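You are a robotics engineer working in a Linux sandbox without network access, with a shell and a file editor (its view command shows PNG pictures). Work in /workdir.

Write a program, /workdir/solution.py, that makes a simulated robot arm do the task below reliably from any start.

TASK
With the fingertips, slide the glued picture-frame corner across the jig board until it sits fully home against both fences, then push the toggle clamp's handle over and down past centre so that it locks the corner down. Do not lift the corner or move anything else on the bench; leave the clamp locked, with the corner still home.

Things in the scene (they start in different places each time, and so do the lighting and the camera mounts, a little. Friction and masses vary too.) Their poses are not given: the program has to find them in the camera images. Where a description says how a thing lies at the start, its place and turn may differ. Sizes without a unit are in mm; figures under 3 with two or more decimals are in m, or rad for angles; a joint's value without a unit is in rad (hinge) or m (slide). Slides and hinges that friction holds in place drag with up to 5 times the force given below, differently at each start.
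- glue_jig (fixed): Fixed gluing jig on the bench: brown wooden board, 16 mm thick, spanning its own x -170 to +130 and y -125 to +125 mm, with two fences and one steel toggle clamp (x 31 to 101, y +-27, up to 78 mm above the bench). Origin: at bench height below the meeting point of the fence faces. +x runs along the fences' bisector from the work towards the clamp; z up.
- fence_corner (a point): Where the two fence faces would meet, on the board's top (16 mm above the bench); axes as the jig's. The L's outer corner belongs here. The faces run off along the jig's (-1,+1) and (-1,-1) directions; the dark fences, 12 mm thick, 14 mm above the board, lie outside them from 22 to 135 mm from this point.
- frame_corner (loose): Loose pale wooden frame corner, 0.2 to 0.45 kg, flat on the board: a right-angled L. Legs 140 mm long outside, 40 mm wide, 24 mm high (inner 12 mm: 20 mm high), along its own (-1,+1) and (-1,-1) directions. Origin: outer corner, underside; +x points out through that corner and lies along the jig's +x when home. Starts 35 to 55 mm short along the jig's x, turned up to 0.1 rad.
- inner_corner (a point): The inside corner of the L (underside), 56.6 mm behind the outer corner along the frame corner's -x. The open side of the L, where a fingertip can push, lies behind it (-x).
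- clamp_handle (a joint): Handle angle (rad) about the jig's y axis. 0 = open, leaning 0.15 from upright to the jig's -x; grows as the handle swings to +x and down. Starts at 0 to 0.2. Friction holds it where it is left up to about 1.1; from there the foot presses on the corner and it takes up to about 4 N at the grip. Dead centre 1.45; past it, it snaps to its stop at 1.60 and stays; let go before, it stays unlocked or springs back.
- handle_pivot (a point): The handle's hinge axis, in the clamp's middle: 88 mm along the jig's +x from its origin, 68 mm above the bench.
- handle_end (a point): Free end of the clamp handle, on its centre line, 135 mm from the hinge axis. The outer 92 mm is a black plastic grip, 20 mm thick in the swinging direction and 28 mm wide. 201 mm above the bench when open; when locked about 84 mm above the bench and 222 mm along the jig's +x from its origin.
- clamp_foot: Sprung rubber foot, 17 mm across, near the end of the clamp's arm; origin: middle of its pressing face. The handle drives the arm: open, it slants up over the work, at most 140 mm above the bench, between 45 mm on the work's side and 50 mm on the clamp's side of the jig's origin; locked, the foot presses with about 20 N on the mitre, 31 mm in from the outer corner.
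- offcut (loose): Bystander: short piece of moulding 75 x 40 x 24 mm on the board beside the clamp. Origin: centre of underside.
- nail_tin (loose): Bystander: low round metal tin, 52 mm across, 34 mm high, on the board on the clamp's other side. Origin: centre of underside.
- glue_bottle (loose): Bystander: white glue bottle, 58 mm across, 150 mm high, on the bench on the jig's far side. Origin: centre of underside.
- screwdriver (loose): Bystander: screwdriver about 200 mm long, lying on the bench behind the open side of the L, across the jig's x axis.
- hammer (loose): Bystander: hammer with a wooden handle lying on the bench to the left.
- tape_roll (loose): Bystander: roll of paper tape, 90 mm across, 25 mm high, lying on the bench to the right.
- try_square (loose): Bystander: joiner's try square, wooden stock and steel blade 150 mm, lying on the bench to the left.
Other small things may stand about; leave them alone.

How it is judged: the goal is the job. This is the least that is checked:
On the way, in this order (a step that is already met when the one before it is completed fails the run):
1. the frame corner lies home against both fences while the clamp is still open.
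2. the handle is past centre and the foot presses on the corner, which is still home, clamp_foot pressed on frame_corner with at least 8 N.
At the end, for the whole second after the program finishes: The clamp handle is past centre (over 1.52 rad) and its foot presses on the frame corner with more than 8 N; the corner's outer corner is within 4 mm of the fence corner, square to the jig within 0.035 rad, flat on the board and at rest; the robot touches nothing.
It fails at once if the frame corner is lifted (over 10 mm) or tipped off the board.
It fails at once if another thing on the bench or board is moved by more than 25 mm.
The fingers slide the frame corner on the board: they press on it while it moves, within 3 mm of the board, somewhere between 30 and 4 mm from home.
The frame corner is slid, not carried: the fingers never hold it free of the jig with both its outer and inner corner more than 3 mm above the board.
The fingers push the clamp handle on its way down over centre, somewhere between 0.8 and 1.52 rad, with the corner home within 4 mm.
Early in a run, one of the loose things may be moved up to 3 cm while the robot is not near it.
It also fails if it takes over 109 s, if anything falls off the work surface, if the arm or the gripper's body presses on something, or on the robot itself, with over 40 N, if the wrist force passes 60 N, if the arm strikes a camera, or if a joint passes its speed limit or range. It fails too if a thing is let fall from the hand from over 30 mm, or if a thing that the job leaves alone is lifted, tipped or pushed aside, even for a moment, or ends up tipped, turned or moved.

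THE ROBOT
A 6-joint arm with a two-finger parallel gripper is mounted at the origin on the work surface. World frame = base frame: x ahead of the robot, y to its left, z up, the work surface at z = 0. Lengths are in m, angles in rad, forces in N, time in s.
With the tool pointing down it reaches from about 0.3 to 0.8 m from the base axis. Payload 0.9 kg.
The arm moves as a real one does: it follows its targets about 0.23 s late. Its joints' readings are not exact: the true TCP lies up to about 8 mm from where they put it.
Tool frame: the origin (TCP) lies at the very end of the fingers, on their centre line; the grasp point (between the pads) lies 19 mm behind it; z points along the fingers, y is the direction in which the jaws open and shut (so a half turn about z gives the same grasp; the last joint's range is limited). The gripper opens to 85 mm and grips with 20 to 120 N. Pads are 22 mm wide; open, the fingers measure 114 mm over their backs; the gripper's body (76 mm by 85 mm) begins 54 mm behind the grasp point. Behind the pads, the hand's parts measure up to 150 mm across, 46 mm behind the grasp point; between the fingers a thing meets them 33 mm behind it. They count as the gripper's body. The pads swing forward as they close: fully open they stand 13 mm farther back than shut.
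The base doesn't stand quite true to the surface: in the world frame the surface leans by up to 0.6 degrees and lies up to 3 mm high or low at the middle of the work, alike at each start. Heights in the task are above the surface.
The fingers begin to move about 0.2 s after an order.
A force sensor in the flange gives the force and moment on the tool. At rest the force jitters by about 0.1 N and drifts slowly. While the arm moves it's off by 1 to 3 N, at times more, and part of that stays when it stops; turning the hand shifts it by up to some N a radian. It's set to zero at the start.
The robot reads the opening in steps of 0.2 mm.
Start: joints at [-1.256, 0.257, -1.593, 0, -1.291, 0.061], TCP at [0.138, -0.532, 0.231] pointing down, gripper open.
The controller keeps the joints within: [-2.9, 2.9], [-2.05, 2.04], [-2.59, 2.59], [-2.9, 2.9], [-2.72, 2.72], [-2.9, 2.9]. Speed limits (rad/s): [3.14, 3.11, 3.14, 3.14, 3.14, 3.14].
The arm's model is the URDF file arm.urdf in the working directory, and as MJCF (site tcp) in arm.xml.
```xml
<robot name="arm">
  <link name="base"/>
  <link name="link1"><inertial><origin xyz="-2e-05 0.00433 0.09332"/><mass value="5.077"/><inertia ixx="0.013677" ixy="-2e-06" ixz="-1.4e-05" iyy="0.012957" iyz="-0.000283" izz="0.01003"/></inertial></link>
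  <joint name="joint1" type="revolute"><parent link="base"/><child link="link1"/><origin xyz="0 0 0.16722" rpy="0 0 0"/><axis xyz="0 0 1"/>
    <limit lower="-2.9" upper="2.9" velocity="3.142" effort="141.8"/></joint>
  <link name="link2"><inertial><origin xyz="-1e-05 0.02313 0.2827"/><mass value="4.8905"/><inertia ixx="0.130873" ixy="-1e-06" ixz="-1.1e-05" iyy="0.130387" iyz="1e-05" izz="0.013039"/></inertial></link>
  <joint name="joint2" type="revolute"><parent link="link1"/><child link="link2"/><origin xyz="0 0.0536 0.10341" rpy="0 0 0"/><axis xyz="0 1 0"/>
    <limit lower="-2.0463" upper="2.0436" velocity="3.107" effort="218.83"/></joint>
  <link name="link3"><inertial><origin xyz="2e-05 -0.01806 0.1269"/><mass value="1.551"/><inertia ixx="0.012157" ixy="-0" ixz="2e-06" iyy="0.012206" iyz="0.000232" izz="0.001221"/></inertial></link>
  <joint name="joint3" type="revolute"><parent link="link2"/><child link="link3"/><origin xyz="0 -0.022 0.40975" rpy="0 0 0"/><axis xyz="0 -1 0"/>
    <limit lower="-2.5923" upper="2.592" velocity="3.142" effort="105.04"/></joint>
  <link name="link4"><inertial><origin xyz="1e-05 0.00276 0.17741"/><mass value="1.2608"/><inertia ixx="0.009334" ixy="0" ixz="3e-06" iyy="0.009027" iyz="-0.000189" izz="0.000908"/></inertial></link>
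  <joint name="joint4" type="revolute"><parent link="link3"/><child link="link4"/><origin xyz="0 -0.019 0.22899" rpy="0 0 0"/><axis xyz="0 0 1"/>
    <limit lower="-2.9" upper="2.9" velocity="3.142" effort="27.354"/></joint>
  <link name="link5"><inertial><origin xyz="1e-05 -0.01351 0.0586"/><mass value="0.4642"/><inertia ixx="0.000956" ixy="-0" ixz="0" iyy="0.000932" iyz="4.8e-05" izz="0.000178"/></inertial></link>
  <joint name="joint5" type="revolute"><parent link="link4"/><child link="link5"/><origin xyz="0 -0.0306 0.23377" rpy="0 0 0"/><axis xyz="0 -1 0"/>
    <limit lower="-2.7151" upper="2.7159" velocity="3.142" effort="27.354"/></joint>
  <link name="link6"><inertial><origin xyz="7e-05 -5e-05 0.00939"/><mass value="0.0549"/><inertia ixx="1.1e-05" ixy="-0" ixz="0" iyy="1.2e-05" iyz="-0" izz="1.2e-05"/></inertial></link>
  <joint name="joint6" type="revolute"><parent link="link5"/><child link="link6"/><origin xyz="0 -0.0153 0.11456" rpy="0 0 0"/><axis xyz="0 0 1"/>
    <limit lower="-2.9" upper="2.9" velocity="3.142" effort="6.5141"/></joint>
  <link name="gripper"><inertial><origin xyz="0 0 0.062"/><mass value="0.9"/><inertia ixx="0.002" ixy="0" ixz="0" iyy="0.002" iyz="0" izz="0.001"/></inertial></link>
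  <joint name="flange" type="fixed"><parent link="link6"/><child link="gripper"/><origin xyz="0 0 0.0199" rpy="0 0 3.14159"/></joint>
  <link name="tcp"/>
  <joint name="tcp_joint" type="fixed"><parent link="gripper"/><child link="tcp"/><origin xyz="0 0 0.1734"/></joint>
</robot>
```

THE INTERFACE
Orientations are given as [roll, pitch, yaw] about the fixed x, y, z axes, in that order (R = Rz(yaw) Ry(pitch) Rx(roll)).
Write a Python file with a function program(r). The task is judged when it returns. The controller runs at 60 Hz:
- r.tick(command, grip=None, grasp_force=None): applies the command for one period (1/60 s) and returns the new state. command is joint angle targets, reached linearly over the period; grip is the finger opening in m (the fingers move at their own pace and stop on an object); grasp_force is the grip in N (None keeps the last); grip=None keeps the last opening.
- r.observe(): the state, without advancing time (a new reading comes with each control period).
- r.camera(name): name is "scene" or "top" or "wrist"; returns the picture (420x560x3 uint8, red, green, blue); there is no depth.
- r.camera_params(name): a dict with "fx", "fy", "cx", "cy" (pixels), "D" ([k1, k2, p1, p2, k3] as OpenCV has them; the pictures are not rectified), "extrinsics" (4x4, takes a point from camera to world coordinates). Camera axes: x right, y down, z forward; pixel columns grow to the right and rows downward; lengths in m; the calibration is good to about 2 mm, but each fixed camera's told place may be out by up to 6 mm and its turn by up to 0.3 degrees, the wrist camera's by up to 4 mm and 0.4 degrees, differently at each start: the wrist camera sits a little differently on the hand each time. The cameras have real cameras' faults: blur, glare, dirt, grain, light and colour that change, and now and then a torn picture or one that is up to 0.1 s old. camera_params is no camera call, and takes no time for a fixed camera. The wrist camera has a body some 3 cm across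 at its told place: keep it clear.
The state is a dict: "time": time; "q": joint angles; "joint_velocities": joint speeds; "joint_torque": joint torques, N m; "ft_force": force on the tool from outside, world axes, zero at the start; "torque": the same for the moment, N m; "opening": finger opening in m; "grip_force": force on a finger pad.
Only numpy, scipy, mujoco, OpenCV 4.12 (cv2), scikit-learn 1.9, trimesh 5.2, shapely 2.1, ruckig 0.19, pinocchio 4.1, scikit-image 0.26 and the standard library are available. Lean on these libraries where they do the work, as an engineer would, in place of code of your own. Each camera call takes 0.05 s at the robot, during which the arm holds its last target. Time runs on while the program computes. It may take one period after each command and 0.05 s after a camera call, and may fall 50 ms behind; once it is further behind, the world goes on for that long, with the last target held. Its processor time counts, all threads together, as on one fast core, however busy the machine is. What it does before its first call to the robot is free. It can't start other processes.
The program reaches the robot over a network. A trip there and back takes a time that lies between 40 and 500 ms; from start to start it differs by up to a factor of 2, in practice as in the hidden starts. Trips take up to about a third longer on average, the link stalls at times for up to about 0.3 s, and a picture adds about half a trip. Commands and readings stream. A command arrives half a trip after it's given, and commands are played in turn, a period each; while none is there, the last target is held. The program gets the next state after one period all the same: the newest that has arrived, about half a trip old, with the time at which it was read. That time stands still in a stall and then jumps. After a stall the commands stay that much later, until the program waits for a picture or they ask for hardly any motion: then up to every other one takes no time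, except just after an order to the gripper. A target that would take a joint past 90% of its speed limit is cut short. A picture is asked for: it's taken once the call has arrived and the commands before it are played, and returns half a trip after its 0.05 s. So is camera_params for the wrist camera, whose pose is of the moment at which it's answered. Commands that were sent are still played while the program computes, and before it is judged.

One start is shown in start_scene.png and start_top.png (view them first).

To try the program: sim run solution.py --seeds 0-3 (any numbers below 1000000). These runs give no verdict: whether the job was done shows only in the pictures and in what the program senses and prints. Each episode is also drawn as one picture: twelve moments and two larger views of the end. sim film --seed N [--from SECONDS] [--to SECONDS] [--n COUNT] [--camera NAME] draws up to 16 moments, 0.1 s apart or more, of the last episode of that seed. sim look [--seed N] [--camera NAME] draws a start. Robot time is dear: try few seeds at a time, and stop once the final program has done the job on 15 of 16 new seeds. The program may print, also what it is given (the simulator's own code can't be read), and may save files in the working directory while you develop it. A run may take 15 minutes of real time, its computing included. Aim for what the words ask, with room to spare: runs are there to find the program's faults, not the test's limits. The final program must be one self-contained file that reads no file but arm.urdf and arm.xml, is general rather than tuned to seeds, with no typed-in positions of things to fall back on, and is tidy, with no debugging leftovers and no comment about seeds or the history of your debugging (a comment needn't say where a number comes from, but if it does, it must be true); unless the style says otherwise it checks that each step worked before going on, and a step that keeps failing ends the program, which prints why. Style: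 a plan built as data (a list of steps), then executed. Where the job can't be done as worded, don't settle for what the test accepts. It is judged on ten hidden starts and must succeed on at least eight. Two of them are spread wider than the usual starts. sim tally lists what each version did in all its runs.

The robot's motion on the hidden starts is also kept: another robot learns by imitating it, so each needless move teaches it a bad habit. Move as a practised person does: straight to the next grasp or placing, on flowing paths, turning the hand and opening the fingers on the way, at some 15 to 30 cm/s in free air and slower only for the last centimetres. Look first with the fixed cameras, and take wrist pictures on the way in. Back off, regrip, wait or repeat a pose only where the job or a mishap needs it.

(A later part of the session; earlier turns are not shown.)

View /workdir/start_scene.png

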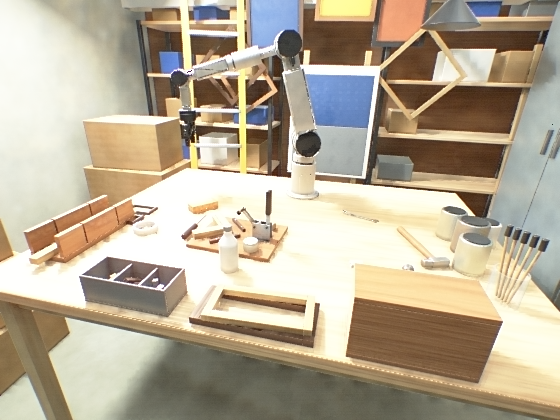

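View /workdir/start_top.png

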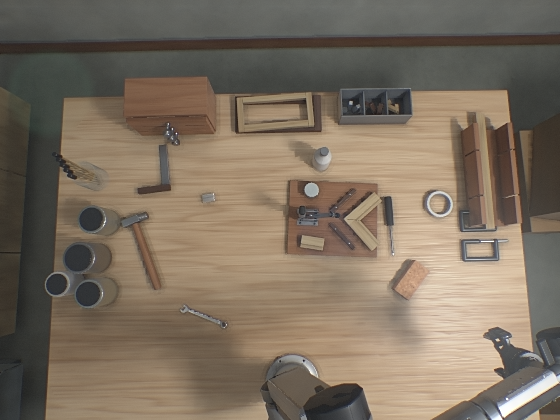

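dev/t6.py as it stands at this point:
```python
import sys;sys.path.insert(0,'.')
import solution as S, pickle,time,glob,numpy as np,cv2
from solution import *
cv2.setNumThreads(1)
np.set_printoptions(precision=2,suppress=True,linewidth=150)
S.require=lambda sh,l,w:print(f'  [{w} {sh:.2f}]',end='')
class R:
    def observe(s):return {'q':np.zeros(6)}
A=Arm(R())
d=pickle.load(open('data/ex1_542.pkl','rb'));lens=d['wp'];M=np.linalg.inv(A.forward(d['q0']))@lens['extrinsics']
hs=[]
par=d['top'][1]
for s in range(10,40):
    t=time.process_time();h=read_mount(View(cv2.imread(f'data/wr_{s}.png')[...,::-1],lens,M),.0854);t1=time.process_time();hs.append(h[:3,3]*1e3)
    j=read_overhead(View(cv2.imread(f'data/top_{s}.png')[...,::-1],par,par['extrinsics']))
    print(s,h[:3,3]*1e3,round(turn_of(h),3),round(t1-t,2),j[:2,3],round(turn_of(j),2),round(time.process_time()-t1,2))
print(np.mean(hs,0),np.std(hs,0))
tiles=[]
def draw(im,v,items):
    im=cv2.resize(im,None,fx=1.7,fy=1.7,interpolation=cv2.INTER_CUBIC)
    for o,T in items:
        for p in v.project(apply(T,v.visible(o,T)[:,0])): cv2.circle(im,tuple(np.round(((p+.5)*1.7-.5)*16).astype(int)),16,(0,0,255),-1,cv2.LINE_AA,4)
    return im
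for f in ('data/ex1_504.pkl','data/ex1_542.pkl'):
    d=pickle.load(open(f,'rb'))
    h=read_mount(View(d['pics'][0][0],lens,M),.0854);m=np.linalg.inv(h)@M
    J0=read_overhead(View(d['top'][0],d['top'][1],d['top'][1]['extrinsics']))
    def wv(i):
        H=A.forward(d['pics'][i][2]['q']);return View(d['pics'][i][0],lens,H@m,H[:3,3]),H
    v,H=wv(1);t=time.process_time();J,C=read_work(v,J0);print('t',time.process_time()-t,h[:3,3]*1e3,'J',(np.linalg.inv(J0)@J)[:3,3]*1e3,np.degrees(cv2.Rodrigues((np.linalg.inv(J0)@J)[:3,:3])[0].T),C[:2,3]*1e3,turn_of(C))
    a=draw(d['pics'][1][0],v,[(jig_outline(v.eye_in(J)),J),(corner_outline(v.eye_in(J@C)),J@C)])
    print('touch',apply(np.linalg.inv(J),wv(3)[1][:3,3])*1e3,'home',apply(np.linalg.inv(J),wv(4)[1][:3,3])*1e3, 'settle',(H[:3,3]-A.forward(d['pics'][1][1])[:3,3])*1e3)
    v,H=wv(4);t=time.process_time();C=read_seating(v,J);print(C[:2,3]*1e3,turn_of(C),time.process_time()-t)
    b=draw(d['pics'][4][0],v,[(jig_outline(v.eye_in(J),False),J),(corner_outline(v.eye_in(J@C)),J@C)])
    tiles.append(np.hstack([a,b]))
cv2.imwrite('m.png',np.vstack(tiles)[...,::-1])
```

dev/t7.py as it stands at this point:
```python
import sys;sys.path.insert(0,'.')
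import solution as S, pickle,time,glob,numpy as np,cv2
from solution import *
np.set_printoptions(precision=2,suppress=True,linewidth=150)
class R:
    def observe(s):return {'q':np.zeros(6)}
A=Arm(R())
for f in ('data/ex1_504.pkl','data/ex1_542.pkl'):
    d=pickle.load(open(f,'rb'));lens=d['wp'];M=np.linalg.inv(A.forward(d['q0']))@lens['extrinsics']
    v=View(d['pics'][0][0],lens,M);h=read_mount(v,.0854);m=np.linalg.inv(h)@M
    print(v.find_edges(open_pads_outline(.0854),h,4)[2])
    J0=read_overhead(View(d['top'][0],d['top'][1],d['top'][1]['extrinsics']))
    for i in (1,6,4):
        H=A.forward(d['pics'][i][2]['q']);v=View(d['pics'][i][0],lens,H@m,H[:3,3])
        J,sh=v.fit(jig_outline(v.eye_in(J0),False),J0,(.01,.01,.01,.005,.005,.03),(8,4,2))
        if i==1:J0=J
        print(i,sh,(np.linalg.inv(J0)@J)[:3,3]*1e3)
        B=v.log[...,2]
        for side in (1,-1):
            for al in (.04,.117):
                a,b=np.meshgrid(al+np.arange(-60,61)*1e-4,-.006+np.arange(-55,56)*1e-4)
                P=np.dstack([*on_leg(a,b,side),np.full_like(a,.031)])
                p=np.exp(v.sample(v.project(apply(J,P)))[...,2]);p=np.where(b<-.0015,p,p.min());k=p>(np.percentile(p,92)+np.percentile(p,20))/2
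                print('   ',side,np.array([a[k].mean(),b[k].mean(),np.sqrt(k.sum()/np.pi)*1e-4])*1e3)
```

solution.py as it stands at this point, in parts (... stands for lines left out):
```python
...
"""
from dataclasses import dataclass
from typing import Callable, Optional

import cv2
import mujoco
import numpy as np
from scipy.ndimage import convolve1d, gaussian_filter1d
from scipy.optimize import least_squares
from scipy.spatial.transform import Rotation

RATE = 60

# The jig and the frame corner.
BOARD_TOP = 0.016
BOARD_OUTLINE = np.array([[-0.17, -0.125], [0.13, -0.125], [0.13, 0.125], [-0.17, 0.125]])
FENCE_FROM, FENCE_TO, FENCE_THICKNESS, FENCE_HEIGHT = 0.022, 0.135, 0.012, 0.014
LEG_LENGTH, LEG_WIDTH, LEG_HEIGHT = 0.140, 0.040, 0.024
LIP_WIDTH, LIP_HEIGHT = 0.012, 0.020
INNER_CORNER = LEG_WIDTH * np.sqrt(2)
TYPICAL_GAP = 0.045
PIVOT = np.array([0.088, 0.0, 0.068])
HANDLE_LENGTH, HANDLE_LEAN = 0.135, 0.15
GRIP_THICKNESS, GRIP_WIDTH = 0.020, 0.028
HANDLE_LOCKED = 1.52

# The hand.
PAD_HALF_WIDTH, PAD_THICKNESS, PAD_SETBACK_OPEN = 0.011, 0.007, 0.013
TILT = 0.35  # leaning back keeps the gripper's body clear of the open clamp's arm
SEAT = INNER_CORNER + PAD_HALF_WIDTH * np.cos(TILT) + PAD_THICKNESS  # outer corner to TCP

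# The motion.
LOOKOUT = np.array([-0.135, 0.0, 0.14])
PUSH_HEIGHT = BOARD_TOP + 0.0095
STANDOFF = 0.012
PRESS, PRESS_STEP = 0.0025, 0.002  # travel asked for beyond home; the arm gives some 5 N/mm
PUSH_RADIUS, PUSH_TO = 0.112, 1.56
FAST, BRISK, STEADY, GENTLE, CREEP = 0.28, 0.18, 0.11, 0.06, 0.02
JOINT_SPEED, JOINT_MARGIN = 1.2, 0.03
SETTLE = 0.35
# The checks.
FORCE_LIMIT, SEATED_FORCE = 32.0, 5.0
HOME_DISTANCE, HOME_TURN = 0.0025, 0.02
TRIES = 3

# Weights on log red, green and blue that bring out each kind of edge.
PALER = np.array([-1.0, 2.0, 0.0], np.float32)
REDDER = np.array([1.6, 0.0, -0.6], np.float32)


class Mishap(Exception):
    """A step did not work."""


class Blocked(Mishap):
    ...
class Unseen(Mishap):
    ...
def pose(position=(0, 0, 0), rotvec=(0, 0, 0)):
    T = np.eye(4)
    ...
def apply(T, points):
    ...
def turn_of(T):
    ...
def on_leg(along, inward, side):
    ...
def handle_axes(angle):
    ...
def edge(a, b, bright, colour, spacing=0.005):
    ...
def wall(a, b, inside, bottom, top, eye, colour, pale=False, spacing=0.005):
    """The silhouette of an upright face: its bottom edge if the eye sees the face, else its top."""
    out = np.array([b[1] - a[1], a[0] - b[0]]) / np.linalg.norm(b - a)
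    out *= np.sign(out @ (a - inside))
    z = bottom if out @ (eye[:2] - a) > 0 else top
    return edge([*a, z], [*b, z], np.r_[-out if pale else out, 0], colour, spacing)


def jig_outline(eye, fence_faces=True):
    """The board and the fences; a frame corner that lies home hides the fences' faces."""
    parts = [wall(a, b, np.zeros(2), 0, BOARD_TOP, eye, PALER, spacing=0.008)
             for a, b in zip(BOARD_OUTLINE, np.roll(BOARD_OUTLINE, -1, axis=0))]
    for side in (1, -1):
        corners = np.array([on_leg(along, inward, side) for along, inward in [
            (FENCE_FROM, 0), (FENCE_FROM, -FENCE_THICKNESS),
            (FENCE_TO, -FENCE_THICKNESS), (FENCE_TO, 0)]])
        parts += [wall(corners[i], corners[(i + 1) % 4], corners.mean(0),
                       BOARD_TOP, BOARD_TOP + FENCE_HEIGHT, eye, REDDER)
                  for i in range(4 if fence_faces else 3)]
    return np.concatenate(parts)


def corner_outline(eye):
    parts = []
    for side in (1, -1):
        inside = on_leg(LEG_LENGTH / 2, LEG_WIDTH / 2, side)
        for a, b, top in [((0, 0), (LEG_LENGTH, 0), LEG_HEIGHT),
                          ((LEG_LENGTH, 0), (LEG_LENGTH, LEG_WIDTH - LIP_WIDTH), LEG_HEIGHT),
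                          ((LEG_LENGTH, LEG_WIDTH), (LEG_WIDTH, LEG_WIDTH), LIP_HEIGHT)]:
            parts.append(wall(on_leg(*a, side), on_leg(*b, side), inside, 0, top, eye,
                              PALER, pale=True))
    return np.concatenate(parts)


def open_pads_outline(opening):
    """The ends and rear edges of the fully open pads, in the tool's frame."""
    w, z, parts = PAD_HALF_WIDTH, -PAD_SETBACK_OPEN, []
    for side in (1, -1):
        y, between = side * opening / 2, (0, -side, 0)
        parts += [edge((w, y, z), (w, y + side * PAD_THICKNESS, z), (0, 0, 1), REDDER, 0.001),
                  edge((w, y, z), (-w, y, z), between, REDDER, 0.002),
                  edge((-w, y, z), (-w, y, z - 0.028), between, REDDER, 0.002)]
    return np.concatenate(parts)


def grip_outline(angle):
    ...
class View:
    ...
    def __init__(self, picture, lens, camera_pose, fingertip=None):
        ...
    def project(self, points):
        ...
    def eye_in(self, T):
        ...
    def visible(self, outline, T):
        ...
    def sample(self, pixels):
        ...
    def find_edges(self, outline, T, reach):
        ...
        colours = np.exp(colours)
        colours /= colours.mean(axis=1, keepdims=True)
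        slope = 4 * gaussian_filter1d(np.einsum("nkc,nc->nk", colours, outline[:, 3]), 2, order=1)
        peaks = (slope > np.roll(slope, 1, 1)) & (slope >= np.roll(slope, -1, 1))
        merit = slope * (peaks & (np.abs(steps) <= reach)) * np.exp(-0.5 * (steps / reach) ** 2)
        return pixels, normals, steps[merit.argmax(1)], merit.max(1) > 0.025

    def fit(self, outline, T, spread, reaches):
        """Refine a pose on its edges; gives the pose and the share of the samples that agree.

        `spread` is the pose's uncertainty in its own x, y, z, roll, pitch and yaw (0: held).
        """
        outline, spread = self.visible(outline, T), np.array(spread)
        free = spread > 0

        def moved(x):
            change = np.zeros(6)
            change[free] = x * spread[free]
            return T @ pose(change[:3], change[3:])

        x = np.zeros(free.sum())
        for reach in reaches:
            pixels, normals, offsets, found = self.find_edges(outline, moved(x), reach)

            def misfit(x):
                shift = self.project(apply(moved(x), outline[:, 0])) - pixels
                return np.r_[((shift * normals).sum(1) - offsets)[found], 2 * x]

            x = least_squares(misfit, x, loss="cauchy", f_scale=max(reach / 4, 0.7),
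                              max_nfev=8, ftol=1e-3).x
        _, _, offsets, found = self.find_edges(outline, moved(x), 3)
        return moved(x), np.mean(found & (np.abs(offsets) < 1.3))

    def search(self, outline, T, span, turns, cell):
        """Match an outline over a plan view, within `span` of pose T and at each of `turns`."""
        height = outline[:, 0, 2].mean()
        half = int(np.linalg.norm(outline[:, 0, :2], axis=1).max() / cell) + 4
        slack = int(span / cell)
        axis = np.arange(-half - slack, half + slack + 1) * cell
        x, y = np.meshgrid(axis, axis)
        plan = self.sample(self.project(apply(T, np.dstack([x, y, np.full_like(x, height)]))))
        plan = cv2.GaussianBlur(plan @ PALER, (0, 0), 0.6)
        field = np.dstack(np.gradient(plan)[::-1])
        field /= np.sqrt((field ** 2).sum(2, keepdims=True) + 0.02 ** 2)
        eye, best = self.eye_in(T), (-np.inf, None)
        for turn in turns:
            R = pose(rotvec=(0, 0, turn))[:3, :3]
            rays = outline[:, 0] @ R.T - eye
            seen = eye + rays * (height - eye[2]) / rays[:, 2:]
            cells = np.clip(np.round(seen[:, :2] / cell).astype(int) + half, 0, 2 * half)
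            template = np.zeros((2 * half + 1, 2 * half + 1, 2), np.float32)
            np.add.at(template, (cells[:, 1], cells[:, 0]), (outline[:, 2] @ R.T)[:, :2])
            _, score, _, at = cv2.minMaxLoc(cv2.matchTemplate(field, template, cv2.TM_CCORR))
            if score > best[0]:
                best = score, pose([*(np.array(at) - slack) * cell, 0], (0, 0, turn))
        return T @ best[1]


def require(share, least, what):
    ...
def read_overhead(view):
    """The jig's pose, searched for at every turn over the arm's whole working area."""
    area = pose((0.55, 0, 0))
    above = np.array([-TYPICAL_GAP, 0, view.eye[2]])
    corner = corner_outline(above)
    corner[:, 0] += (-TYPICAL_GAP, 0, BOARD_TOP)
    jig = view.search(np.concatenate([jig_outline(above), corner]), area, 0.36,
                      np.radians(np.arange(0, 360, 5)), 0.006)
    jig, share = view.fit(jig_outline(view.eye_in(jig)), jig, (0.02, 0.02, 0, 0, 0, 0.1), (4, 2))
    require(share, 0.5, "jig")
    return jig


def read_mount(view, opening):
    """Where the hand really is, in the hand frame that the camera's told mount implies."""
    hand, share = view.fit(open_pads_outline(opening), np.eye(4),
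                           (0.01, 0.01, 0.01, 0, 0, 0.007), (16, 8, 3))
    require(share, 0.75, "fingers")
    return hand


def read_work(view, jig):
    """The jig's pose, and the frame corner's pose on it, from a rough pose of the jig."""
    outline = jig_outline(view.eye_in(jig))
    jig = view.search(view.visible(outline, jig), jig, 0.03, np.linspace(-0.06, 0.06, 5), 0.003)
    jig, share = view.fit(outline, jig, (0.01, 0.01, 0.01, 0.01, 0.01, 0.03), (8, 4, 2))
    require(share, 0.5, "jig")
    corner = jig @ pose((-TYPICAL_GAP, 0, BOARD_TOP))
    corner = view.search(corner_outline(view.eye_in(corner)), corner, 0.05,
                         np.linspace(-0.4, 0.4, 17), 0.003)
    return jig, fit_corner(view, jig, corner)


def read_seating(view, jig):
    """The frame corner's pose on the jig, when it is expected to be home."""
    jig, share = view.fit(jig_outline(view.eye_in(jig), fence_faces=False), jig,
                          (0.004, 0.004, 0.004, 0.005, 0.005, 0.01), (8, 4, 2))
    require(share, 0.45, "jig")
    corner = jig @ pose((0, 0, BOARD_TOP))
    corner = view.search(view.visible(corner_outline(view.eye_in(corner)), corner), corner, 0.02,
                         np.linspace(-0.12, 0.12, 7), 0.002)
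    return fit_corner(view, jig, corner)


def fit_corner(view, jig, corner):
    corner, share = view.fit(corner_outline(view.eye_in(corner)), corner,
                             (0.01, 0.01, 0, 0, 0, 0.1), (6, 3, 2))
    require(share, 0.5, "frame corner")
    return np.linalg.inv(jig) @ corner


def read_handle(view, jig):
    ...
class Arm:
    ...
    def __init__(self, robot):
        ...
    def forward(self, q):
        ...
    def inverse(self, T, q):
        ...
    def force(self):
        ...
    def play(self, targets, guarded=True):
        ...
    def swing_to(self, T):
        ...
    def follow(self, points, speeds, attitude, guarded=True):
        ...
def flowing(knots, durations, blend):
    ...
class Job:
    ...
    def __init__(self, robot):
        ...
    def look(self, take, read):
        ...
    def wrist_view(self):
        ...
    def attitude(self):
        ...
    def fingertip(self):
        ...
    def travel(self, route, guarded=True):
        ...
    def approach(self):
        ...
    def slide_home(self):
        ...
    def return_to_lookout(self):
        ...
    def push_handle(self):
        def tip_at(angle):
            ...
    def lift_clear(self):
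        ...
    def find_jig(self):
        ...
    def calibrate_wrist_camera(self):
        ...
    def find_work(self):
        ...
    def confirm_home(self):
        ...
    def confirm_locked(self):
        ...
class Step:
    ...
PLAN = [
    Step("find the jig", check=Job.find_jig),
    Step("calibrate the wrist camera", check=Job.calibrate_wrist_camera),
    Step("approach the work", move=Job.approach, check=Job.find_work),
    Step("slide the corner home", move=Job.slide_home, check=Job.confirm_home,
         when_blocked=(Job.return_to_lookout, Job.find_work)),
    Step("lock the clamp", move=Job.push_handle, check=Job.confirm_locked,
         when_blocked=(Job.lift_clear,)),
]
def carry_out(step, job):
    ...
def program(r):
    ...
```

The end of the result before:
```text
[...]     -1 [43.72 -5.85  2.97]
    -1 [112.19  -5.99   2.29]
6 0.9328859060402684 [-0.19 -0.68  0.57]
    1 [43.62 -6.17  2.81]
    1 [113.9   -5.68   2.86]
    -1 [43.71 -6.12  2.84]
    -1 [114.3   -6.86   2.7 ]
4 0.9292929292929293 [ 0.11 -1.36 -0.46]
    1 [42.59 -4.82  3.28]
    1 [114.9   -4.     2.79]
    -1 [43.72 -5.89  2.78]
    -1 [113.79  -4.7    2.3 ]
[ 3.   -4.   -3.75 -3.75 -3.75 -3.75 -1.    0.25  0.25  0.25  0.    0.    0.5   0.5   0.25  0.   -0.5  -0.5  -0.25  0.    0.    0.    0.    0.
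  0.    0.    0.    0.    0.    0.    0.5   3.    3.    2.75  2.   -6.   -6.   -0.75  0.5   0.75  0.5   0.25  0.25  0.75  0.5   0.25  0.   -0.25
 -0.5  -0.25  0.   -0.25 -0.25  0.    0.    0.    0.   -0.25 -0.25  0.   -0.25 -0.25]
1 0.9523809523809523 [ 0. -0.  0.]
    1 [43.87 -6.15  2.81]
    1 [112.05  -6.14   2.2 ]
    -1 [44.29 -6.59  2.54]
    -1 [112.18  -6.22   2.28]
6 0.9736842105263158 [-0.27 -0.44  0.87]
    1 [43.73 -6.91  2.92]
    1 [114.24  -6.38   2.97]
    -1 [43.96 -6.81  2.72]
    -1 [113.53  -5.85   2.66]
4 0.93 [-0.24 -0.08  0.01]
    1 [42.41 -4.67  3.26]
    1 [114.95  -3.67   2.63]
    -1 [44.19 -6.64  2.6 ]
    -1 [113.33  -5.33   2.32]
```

```bash
cd /workdir; python - <<'E'
import re
s=open('solution.py').read()
s=s.replace("LEG_LENGTH, LEG_WIDTH, LEG_HEIGHT =","SCREWS_ALONG, SCREW_RADIUS, SCREW_RISE = (0.0435, 0.1135), 0.003, 0.001  # measured in pictures\nLEG_LENGTH, LEG_WIDTH, LEG_HEIGHT =")
s=s.replace("REDDER = np.array([1.6, 0.0, -0.6], np.float32)","REDDER = np.array([1.6, 0.0, -0.6], np.float32)\nWHITER = np.array([0.0, 0.3, 0.7], np.float32)")
s=s.replace("from scipy.ndimage import convolve1d, gaussian_filter1d","from scipy.ndimage import convolve1d, gaussian_filter1d, maximum_filter")
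a=s.index("def jig_outline");b=s.index("def corner_outline")
s=s[:a]+'''def jig_outline(eye):
    """The board's rim and the fences' backs; their faces lie in shadow or behind the L."""
    parts = [wall(a, b, np.zeros(2), 0, BOARD_TOP, eye, PALER, spacing=0.008)
             for a, b in zip(BOARD_OUTLINE, np.roll(BOARD_OUTLINE, -1, axis=0))]
    for side in (1, -1):
        a, b = (on_leg(along, -FENCE_THICKNESS, side) for along in (FENCE_FROM, FENCE_TO))
        parts.append(wall(a, b, on_leg(FENCE_TO, 0, side), BOARD_TOP, BOARD_TOP + FENCE_HEIGHT,
                          eye, REDDER))
    return np.concatenate(parts)


def screw_heads():
    return np.array([[*on_leg(along, -FENCE_THICKNESS / 2, side),
                      BOARD_TOP + FENCE_HEIGHT + SCREW_RISE]
                     for side in (1, -1) for along in SCREWS_ALONG])


def screws_outline():
    spokes = [np.array([np.cos(a), np.sin(a), 0]) for a in np.radians(np.arange(0, 360, 30))]
    return np.array([[head + SCREW_RADIUS * spoke, np.cross(spoke, (0, 0, 1)), -spoke, WHITER]
                     for head in screw_heads() for spoke in spokes])


'''+s[b:]
a=s.index("    def fit(self");b=s.index("    def search")
s=s[:a]+'''    def fit(self, outline, T, spread, reaches, start=None):
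        """Refine a pose on its edges; gives the pose and the share of the samples that agree.

        `spread` is the pose's uncertainty in its own x, y, z, roll, pitch and yaw (0: held).
        `start` may hold model points and their pixels, to bring the edges within reach.
        """
        spread = np.array(spread)
        free = spread > 0

        def moved(x):
            change = np.zeros(6)
            change[free] = x * spread[free]
            return T @ pose(change[:3], change[3:])

        def solve(x, misfit, scale):
            return least_squares(lambda x: np.r_[misfit(moved(x)), 2 * x], x, loss="soft_l1",
                                 f_scale=scale, max_nfev=8, ftol=1e-3).x

        x = np.zeros(free.sum())
        if start:
            x = solve(x, lambda P: 4 * (self.project(apply(P, start[0])) - start[1]).ravel(), 10)
        outline = self.visible(outline, moved(x))
        for reach in reaches:
            pixels, normals, offsets, found = self.find_edges(outline, moved(x), reach)

            def across(P):
                shift = self.project(apply(P, outline[:, 0])) - pixels
                return ((shift * normals).sum(1) - offsets)[found]

            x = solve(x, across, reach / 5)
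        _, _, offsets, found = self.find_edges(outline, moved(x), 3)
        return moved(x), np.mean(found & (np.abs(offsets) < 1.3))

    def find_spots(self, points, radius, reach, play=5):
        """The pixels of a pattern of small bright discs that lies within `reach` of `points`."""
        size = self.lens["fx"] * radius / apply(self.from_world, points)[:, 2].mean()
        white = self.log @ WHITER
        disc = cv2.getStructuringElement(cv2.MORPH_ELLIPSE, (2 * int(1.5 * size) + 1,) * 2)
        spots = cv2.GaussianBlur(cv2.morphologyEx(white, cv2.MORPH_TOPHAT, disc), (0, 0), size / 2)
        pixels = np.round(self.project(points))
        patches = np.array([cv2.getRectSubPix(spots, (2 * reach + 1,) * 2, tuple(p))
                            for p in pixels])
        agreement = np.log(maximum_filter(patches, (1, 2 * play + 1, 2 * play + 1)) + 0.02).sum(0)
        rows, columns = np.indices(agreement.shape)
        row, column = np.unravel_index(agreement.argmax(), agreement.shape)
        patches *= (np.abs(rows - row) <= play) & (np.abs(columns - column) <= play)
        return pixels + [cv2.minMaxLoc(patch)[3] for patch in patches] - reach

'''+s[b:]
a=s.index("def read_work");b=s.index("def fit_corner")
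s=s[:a]+'''def read_work(view, jig):
    """The jig's pose, and the frame corner's pose on it, from a rough pose of the jig."""
    jig = fit_jig(view, jig, 32)
    corner = jig @ pose((-TYPICAL_GAP, 0, BOARD_TOP))
    return jig, fit_corner(view, jig, corner, 0.05, np.linspace(-0.4, 0.4, 17))


def read_seating(view, jig):
    """The frame corner's pose on the jig, when it is expected to be home."""
    jig = fit_jig(view, jig, 14)
    return fit_corner(view, jig, jig @ pose((0, 0, BOARD_TOP)), 0.02, np.linspace(-0.1, 0.1, 5))


def fit_jig(view, jig, reach):
    screws = screw_heads(), view.find_spots(apply(jig, screw_heads()), SCREW_RADIUS, reach)
    outline = np.concatenate([jig_outline(view.eye_in(jig)), screws_outline()])
    jig, share = view.fit(outline, jig, (0.01, 0.01, 0.01, 0.005, 0.005, 0.03), (4, 3, 2), screws)
    require(share, 0.7, "jig")
    return jig


'''+s[b:]
s=s.replace('''def fit_corner(view, jig, corner):
''','''def fit_corner(view, jig, corner, span, turns):
    outline = view.visible(corner_outline(view.eye_in(corner)), corner)
    corner = view.search(outline, corner, span, turns, 0.003)
''')
s=s.replace('w, z, parts = PAD_HALF_WIDTH,','w, z, parts = PAD_HALF_WIDTH_SEEN,')
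s=s.replace('TILT = 0.35','PAD_HALF_WIDTH_SEEN = 0.0095  # in pictures the pads look a little narrower\nTILT = 0.35')
s=s.replace("(0.02, 0.02, 0, 0, 0, 0.1), (4, 2))","(0.02, 0.02, 0.004, 0, 0, 0.1), (4, 2))")
open('solution.py','w').write(s)
t=open('dev/t6.py').read().replace("jig_outline(v.eye_in(J),False)","jig_outline(v.eye_in(J))").replace("[(jig_outline","[(screws_outline(),J),(jig_outline")
t=t.replace("hs=[]\n","""hs=[]
for w in (.009,.0095,.01,.0105):
    S.PAD_HALF_WIDTH_SEEN=w;o=[]
    for s in range(10,40):
        v=View(cv2.imread(f'data/wr_{s}.png')[...,::-1],lens,M);h,sh=v.fit(open_pads_outline(.0854),np.eye(4),(.01,.01,.01,0,0,.007),(16,8,3));o.append([*h[:3,3]*1e3,sh,np.abs(v.find_edges(open_pads_outline(.0854),h,3)[2]).mean()])
    print(w,np.mean(o,0),np.std(o,0))
S.PAD_HALF_WIDTH_SEEN=.0095
""")
open('dev/t6.py','w').write(t)
E
OMP_NUM_THREADS=1 python dev/t6.py
```

View /workdir/m.png

```text
0.009 [-2.06 -0.39 -0.11  0.95  0.85] [1.88 1.59 1.69 0.05 0.07]
0.0095 [-1.94 -0.37 -0.7   0.99  0.43] [1.88 1.58 1.7  0.02 0.07]
0.01 [-1.82 -0.37 -1.38  0.99  0.23] [1.89 1.57 1.71 0.02 0.08]
0.0105 [-1.68 -0.35 -2.03  0.97  0.61] [1.88 1.56 1.71 0.03 0.06]
  [fingers 1.00]  [jig 0.98]10 [-3.84 -2.71  1.35] -0.003 0.02 [ 0.66 -0.14] 1.24 0.24
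  [fingers 1.00]  [jig 0.97]11 [-4.58  0.94  0.64] 0.001 0.03 [ 0.47 -0.08] 1.17 0.27
  [fingers 1.00]  [jig 0.91]12 [-0.12 -0.54 -2.73] -0.001 0.02 [ 0.47 -0.04] 1.28 0.2
  [fingers 1.00]  [jig 0.83]13 [-1.52  1.79 -2.  ] 0.001 0.02 [0.56 0.06] 1.38 0.23
  [fingers 1.00]  [jig 0.97]14 [-3.24  0.7  -1.07] -0.002 0.02 [ 0.5  -0.15] 1.89 0.22
  [fingers 0.95]  [jig 0.88]15 [-0.85 -3.84 -2.91] -0.002 0.02 [0.54 0.08] 1.16 0.2
  [fingers 1.00]  [jig 0.99]16 [-3.56 -0.88 -2.62] 0.001 0.06 [ 0.42 -0.04] 1.46 0.32
  [fingers 0.98]  [jig 0.84]17 [ 0.94 -0.91 -2.88] 0.001 0.02 [ 0.58 -0.22] 1.45 0.24
  [fingers 1.00]  [jig 0.97]18 [-3.72  0.35 -2.96] 0.001 0.02 [0.6  0.01] 1.18 0.22
  [fingers 1.00]  [jig 0.98]19 [-2.47 -2.27 -0.35] 0.002 0.02 [0.6  0.03] 1.19 0.21
  [fingers 1.00]  [jig 0.99]20 [-1.23 -0.01 -2.06] -0.002 0.02 [0.46 0.02] 1.61 0.25
  [fingers 0.98]  [jig 0.93]21 [-0.2  -0.11 -1.2 ] -0.001 0.02 [0.47 0.08] 1.23 0.25
  [fingers 1.00]  [jig 0.83]22 [-2.98  0.35  0.89] -0.002 0.02 [ 0.57 -0.01] 1.74 0.28
  [fingers 1.00]  [jig 0.92]23 [-2.26  0.14 -3.7 ] 0.001 0.02 [ 0.54 -0.12] 1.21 0.23
  [fingers 0.95]  [jig 0.88]24 [ 1.56 -3.27  0.91] -0.004 0.02 [ 0.45 -0.02] 1.56 0.21
  [fingers 0.97]  [jig 0.78]25 [-3.3  -2.76 -0.88] -0.007 0.02 [ 0.56 -0.08] 1.5 0.2
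  [fingers 1.00]  [jig 0.99]26 [-4.56 -1.05 -1.28] 0.001 0.02 [ 0.45 -0.21] 1.75 0.2
  [fingers 0.98]  [jig 0.87]27 [-1.36  2.17  1.17] -0.001 0.02 [ 0.53 -0.03] 1.41 0.2
  [fingers 0.95]  [jig 0.68]28 [ 0.09 -1.95  1.42] -0.001 0.02 [0.48 0.08] 1.16 0.23
  [fingers 1.00]  [jig 0.89]29 [-3.62  0.16 -2.34] -0.007 0.02 [ 0.54 -0.14] 1.4 0.21
  [fingers 1.00]  [jig 0.95]30 [-3.86 -0.16  1.23] -0.002 0.05 [ 0.53 -0.02] 1.7 0.43
  [fingers 1.00]  [jig 0.98]31 [ 0.59  2.68 -0.67] 0.004 0.03 [ 0.53 -0.14] 1.54 0.3
  [fingers 1.00]  [jig 0.85]32 [-1.09 -0.73 -2.12] 0.002 0.02 [0.58 0.05] 1.45 0.21
  [fingers 1.00]  [jig 0.97]33 [ 2.13 -0.13  0.29] 0.001 0.02 [ 0.61 -0.13] 1.34 0.2
  [fingers 0.97]  [jig 0.83]34 [-3.94 -1.82 -0.95] -0.001 0.02 [0.52 0.12] 1.7 0.21
  [fingers 1.00]  [jig 0.96]35 [-4.05  0.55  2.22] -0.007 0.02 [ 0.53 -0.16] 2.0 0.21
  [fingers 1.00]  [jig 0.78]36 [-1.17  1.3   1.44] -0.001 0.02 [ 0.43 -0.11] 1.49 0.44
  [fingers 1.00]  [jig 0.87]37 [-2.57 -1.21  2.07] 0.0 0.03 [0.52 0.01] 1.79 0.25
  [fingers 0.97]  [jig 0.85]38 [-3.36  0.45 -1.76] -0.0 0.02 [ 0.51 -0.11] 1.68 0.19
  [fingers 1.00]  [jig 0.94]39 [-0.07  1.52 -0.23] -0.002 0.02 [ 0.57 -0.02] 1.42 0.2
[-1.94 -0.37 -0.7 ] [1.88 1.58 1.7 ]
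  [fingers 1.00]  [jig 0.97]  [jig 0.78]  [frame corner 0.72]t 0.09487826700000035 [-3.56  1.01 -1.93] J [ -0.94   1.02 -22.38] [[-2.46 -0.06  0.31]] [-37.24   5.89] 0.05037606353694374
touch [-144.84   -0.83   13.94] home [-70.54  -2.82  18.77] settle [ 0.02 -0.16  0.01]
  [jig 0.61]  [frame corner 0.89][ 0.44 -0.41] 0.0008371065211430779 0.11195293299999953
  [fingers 1.00]  [jig 0.92]  [jig 0.68]  [frame corner 0.77]t 0.11931266900000104 [-4.43  0.34  0.21] J [  1.2    2.02 -13.91] [[-1.7  -0.93  0.07]] [-42.16   3.46] -0.08338737635667903
touch [-155.18   -1.88   18.39] home [-74.26  -3.71  22.21] settle [-0.05 -0.11  0.03]
  [jig 0.73]  [frame corner 0.92][-0.03 -0.36] -0.0015216951686845169 0.07401497200000051
```

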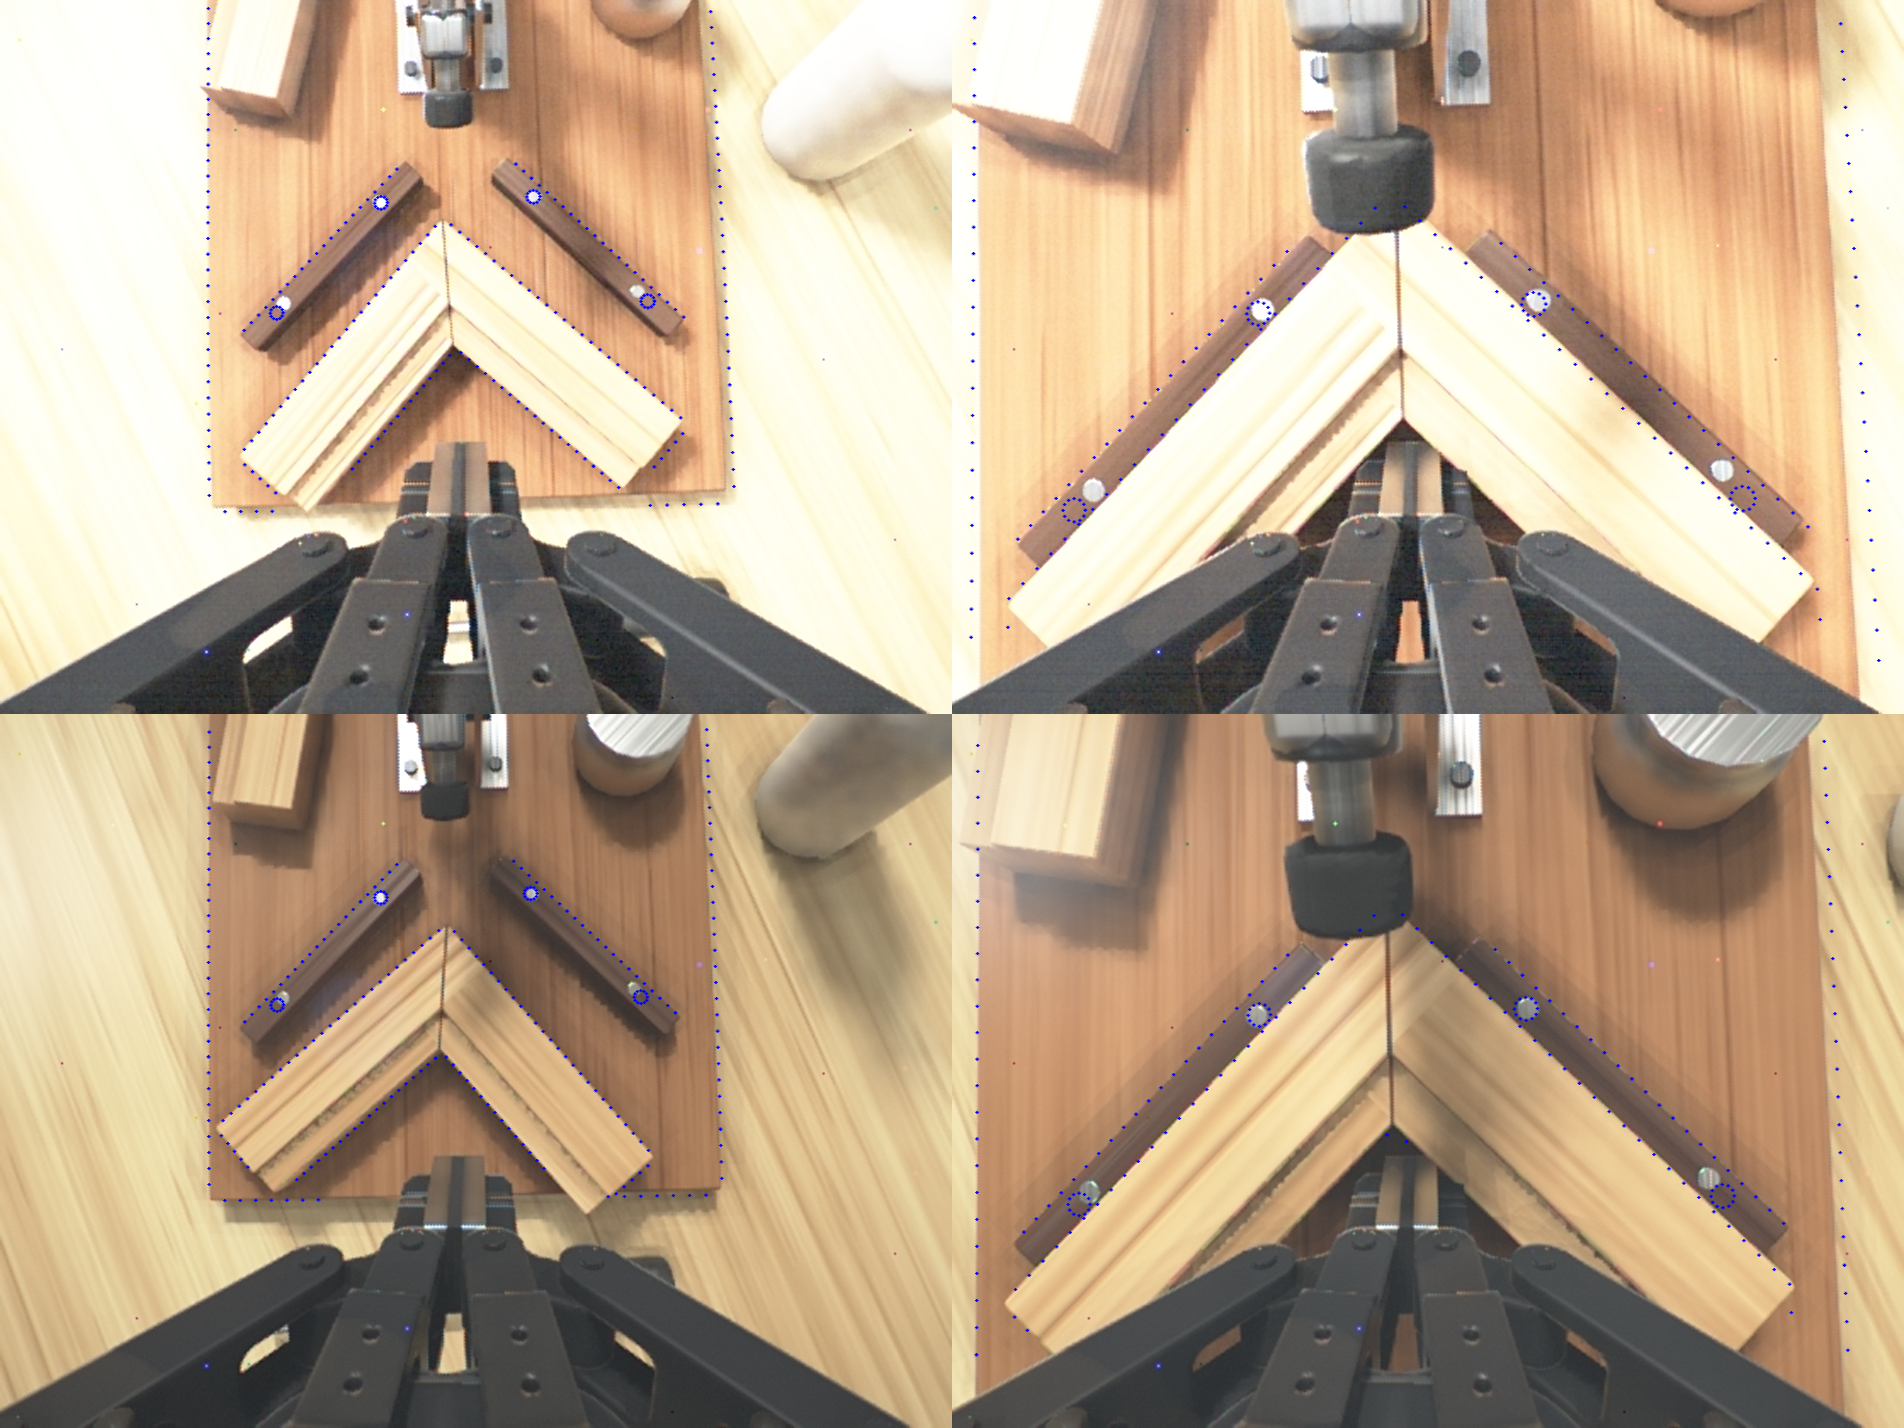

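```bash
cd /workdir; sed -i 's/(0.02, 0.02, 0.004, 0, 0, 0.1)/(0.02, 0.02, 0, 0, 0, 0.1)/; s/^PAD_HALF_WIDTH_SEEN = 0.0095/PAD_HALF_WIDTH_SEEN = 0.010/' solution.py
sed -i 's/jig_outline(v.eye_in(J0),False)/jig_outline(v.eye_in(J0))/; s/(.04,.117)/(.0445,.109)/; /find_edges/d; s/b<-.0015,p/(b<-.002)\&(b>-.0105),p/' dev/t7.py; python dev/t7.py
```

```text
1 0.9652173913043478 [0. 0. 0.]
    1 [44.68 -6.38  3.43]
    1 [109.73  -6.72   3.73]
    -1 [44.56 -6.03  3.54]
    -1 [109.65  -5.75   3.24]
6 0.9361702127659575 [-0.14 -0.7   0.75]
    1 [44.94 -6.78  3.09]
    1 [109.82  -6.95   3.22]
    -1 [44.19 -6.2   3.23]
    -1 [109.31  -6.04   3.1 ]
4 0.945054945054945 [ 0.29 -1.5  -0.39]
    1 [45.   -5.78  3.37]
    1 [110.07  -5.76   3.45]
    -1 [44.73 -6.23  3.18]
    -1 [110.    -6.24   2.93]
1 0.9661016949152542 [0. 0. 0.]
    1 [44.42 -6.24  3.13]
    1 [109.61  -6.18   3.3 ]
    -1 [44.93 -6.46  3.05]
    -1 [109.88  -6.21   3.26]
6 0.9861111111111112 [-0.23 -0.27  0.91]
    1 [44.34 -7.07  3.3 ]
    1 [109.61  -6.55   3.22]
    -1 [44.58 -6.75  3.11]
    -1 [109.6   -6.7    3.18]
4 0.9565217391304348 [-0.2   0.09  0.07]
    1 [44.3  -5.41  3.44]
    1 [109.63  -5.54   3.57]
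    -1 [44.86 -6.64  2.98]
    -1 [110.06  -6.56   2.93]
```

```bash
cd /workdir; sed -i 's/(0.0435, 0.1135), 0.003, 0.001/(0.045, 0.110), 0.0032, 0.001/' solution.py; sed -i 's/^S.PAD_HALF_WIDTH_SEEN=.0095/S.PAD_HALF_WIDTH_SEEN=.01/; s/for w in (.009,.0095,.01,.0105)/for w in ()/' dev/t6.py; OMP_NUM_THREADS=1 python dev/t6.py | cut -c1-170
```

```text
  [fingers 0.98]  [jig 0.66]10 [-3.7  -2.7   0.72] -0.003 0.02 [ 0.66 -0.14] 1.25 0.3
  [fingers 1.00]  [jig 0.84]11 [-4.51  0.95 -0.05] 0.002 0.05 [ 0.47 -0.08] 1.17 0.22
  [fingers 1.00]  [jig 0.62]12 [-0.03 -0.53 -3.44] -0.0 0.02 [ 0.47 -0.04] 1.26 0.27
  [fingers 1.00]  [jig 0.83]13 [-1.41  1.8  -2.68] 0.002 0.02 [0.56 0.06] 1.38 0.21
  [fingers 1.00]  [jig 0.62]14 [-3.12  0.69 -1.77] -0.003 0.02 [ 0.5  -0.15] 1.91 0.21
  [fingers 0.95]  [jig 0.67]15 [-0.69 -3.81 -3.48] 0.0 0.02 [0.54 0.08] 1.15 0.22
  [fingers 1.00]  [jig 0.83]16 [-3.45 -0.86 -3.29] 0.002 0.02 [ 0.42 -0.04] 1.46 0.25
  [fingers 0.98]  [jig 0.67]17 [ 1.07 -0.9  -3.62] 0.002 0.02 [ 0.58 -0.23] 1.46 0.22
  [fingers 1.00]  [jig 0.69]18 [-3.6   0.35 -3.66] 0.002 0.02 [0.6  0.01] 1.18 0.24
  [fingers 1.00]  [jig 0.78]19 [-2.36 -2.28 -0.98] 0.003 0.02 [0.6  0.04] 1.19 0.24
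  [fingers 1.00]  [jig 0.98]20 [-1.12  0.01 -2.79] -0.002 0.02 [0.47 0.03] 1.62 0.25
  [fingers 0.98]  [jig 0.59]21 [-0.07 -0.1  -1.83] 0.0 0.02 [0.47 0.08] 1.25 0.25
  [fingers 0.98]  [jig 0.52]22 [-2.86  0.36  0.26] -0.002 0.02 [ 0.58 -0.01] 1.74 0.21
  [fingers 1.00]  [jig 0.77]23 [-2.14  0.15 -4.45] 0.001 0.02 [ 0.54 -0.13] 1.2 0.24
  [fingers 0.93]  [jig 0.87]24 [ 1.71 -3.24  0.24] -0.003 0.02 [ 0.45 -0.02] 1.57 0.21
  [fingers 0.95]  [jig 0.63]25 [-3.14 -2.71 -1.54] -0.005 0.02 [ 0.56 -0.08] 1.51 0.23
  [fingers 1.00]  [jig 0.98]26 [-4.46 -1.03 -1.97] 0.001 0.02 [ 0.45 -0.22] 1.75 0.21
  [fingers 0.98]  [jig 0.84]27 [-1.23  2.16  0.51] 0.0 0.02 [ 0.53 -0.03] 1.4 0.22
  [fingers 0.95]  [jig 0.67]28 [ 0.25 -1.94  0.83] 0.001 0.02 [0.48 0.08] 1.17 0.24
  [fingers 1.00]  [jig 0.57]29 [-3.49  0.15 -3.02] -0.007 0.02 [ 0.55 -0.14] 1.39 0.24
  [fingers 1.00]  [jig 0.69]30 [-3.79 -0.16  0.58] -0.002 0.03 [ 0.53 -0.02] 1.69 0.25
  [fingers 1.00]  [jig 0.98]31 [ 0.72  2.65 -1.37] 0.004 0.03 [ 0.53 -0.14] 1.54 0.3
  [fingers 1.00]  [jig 0.60]32 [-0.97 -0.72 -2.85] 0.003 0.03 [0.58 0.05] 1.46 0.28
  [fingers 0.98]  [jig 0.74]33 [ 2.23 -0.11 -0.4 ] 0.002 0.03 [ 0.62 -0.13] 1.36 0.28
  [fingers 0.95]  [jig 0.66]34 [-3.82 -1.82 -1.55] 0.0 0.03 [0.52 0.12] 1.69 0.22
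  [fingers 1.00]  [jig 0.61]35 [-3.93  0.59  1.44] -0.006 0.02 [ 0.53 -0.16] 2.0 0.21
  [fingers 1.00]  [jig 0.67]36 [-1.09  1.29  0.74] -0.001 0.02 [ 0.43 -0.12] 1.48 0.22
  [fingers 0.98]  [jig 0.77]37 [-2.48 -1.2   1.36] 0.001 0.03 [0.52 0.01] 1.78 0.23
  [fingers 0.97]  [jig 0.53]38 [-3.23  0.47 -2.42] 0.001 0.02 [ 0.52 -0.11] 1.66 0.22
  [fingers 1.00]  [jig 0.79]39 [ 0.04  1.49 -0.9 ] -0.003 0.02 [ 0.58 -0.03] 1.43 0.23
[-1.82 -0.37 -1.38] [1.89 1.57 1.71]
  [fingers 1.00]  [jig 0.75]  [jig 0.97]  [frame corner 0.84]t 0.07374062300000084 [-3.42  1.02 -2.68] J [ 0.24  4.04 -0.92] [[-0.67  0.08  0.84]] [-38.49   6.87] 0.04688
touch [-147.47   -0.42   19.63] home [-73.19  -2.89  24.68] settle [ 0.02 -0.16  0.01]
  [jig 0.88]  [frame corner 0.96][0.04 0.07] -0.0001669004573417825 0.061228125999999605
  [fingers 1.00]  [jig 0.86]  [jig 0.98]  [frame corner 0.82]t 0.10960063399999953 [-4.32  0.35 -0.52] J [ 0.45  4.59 -0.18] [[-0.93 -0.01  0.56]] [-43.18   3.7 ] -0.0889
touch [-156.35   -1.25   19.59] home [-75.53  -3.67  24.73] settle [-0.05 -0.11  0.03]
  [jig 0.88]  [frame corner 0.95][-0.21  0.03] 0.0004847484815218909 0.0797272170000003
```

```bash
cd /workdir; sed -i 's/require(share, 0.5, "jig")/require(share, 0.4, "jig")/' solution.py
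cat > dev/wrap.py <<'E'

import pickle as _pk
_program=program;_req=require;_jobs=[];_Ji=Job.__init__
def require(share,least,what):
    print(f'[{what} {share:.2f}]',end=' ');_req(share,least,what)
def _init(s,r):_Ji(s,r);_jobs.append(s)
Job.__init__=_init
class _Rec:
    def __init__(s,r):s.r=r;s.log=[];s.pics=[];s.par={}
    def tick(s,q,**k):
        st=s.r.tick(q,**k);s.log.append((np.array(q),st));return st
    def observe(s):return s.r.observe()
    def camera(s,n):
        im=s.r.camera(n);s.pics.append((n,im,s.r.observe(),len(s.log)));return im
    def camera_params(s,n):
        s.par[n]=s.r.camera_params(n);return s.par[n]
def program(r):
    R=_Rec(r)
    try:_program(R)
    finally:
        j=_jobs[0];name='run_%03d_%03d'%(j.jig[0,3]*1000,turn_of(j.jig)*100);print(name)
        _pk.dump(dict(log=R.log,pics=R.pics,par=R.par,jig=j.jig,mount=j.mount,tare=j.arm.tare),open(f'/workdir/data/{name}.pkl','wb'))
E
cat solution.py dev/wrap.py > dev/rec.py; sim run dev/rec.py --seeds 0-2
```

```text
seed 0: ran (17.48 s, 0.3 s of it while the program computed)
  peaks (forces smoothed over 0.04 s; joint_speed as a share of its limit): {'wrist_N': 21.21, 'joint_speed': 0.34}
  printed:
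    [jig 0.75] [fingers 1.00] [jig 0.96] [frame corner 0.84] [jig 0.89] [frame corner 0.50] Try 1 to slide the corner home failed: the frame corner is only 4.2 mm and 0.000 rad from home, pressed with 12 N.
    [jig 0.89] [frame corner 0.91] The frame corner is 0.2 mm and 0.001 rad from home, pressed with 19 N.
    The clamp is locked, its handle at 1.58 rad.
    run_500_114
seed 1: ran (17.52 s, 0.21 s of it while the program computed)
  peaks (forces smoothed over 0.04 s; joint_speed as a share of its limit): {'wrist_N': 7.96, 'joint_speed': 0.25}
  printed:
    [jig 0.87] [fingers 0.98] [jig 0.91] [frame corner 1.00] [jig 0.88] [frame corner 1.00] The frame corner is 0.2 mm and 0.001 rad from home, pressed with 7 N.
    The clamp is locked, its handle at 1.60 rad.
    run_575_198
seed 2: ran (15.69 s, 0.42 s of it while the program computed)
  peaks (forces smoothed over 0.04 s; joint_speed as a share of its limit): {'wrist_N': 11.89, 'joint_speed': 0.28}
  printed:
    [jig 0.87] [fingers 1.00] [jig 1.00] [frame corner 0.84] [jig 0.88] [frame corner 0.93] The frame corner is 0.2 mm and 0.000 rad from home, pressed with 12 N.
    The clamp is locked, its handle at 1.62 rad.
    run_540_121
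seed 0 drawn, picture: /workdir/pics/film_8_0.png
seed 1 drawn, picture: /workdir/pics/film_8_1.png
seed 2 drawn, picture: /workdir/pics/film_8_2.png
3 run
```

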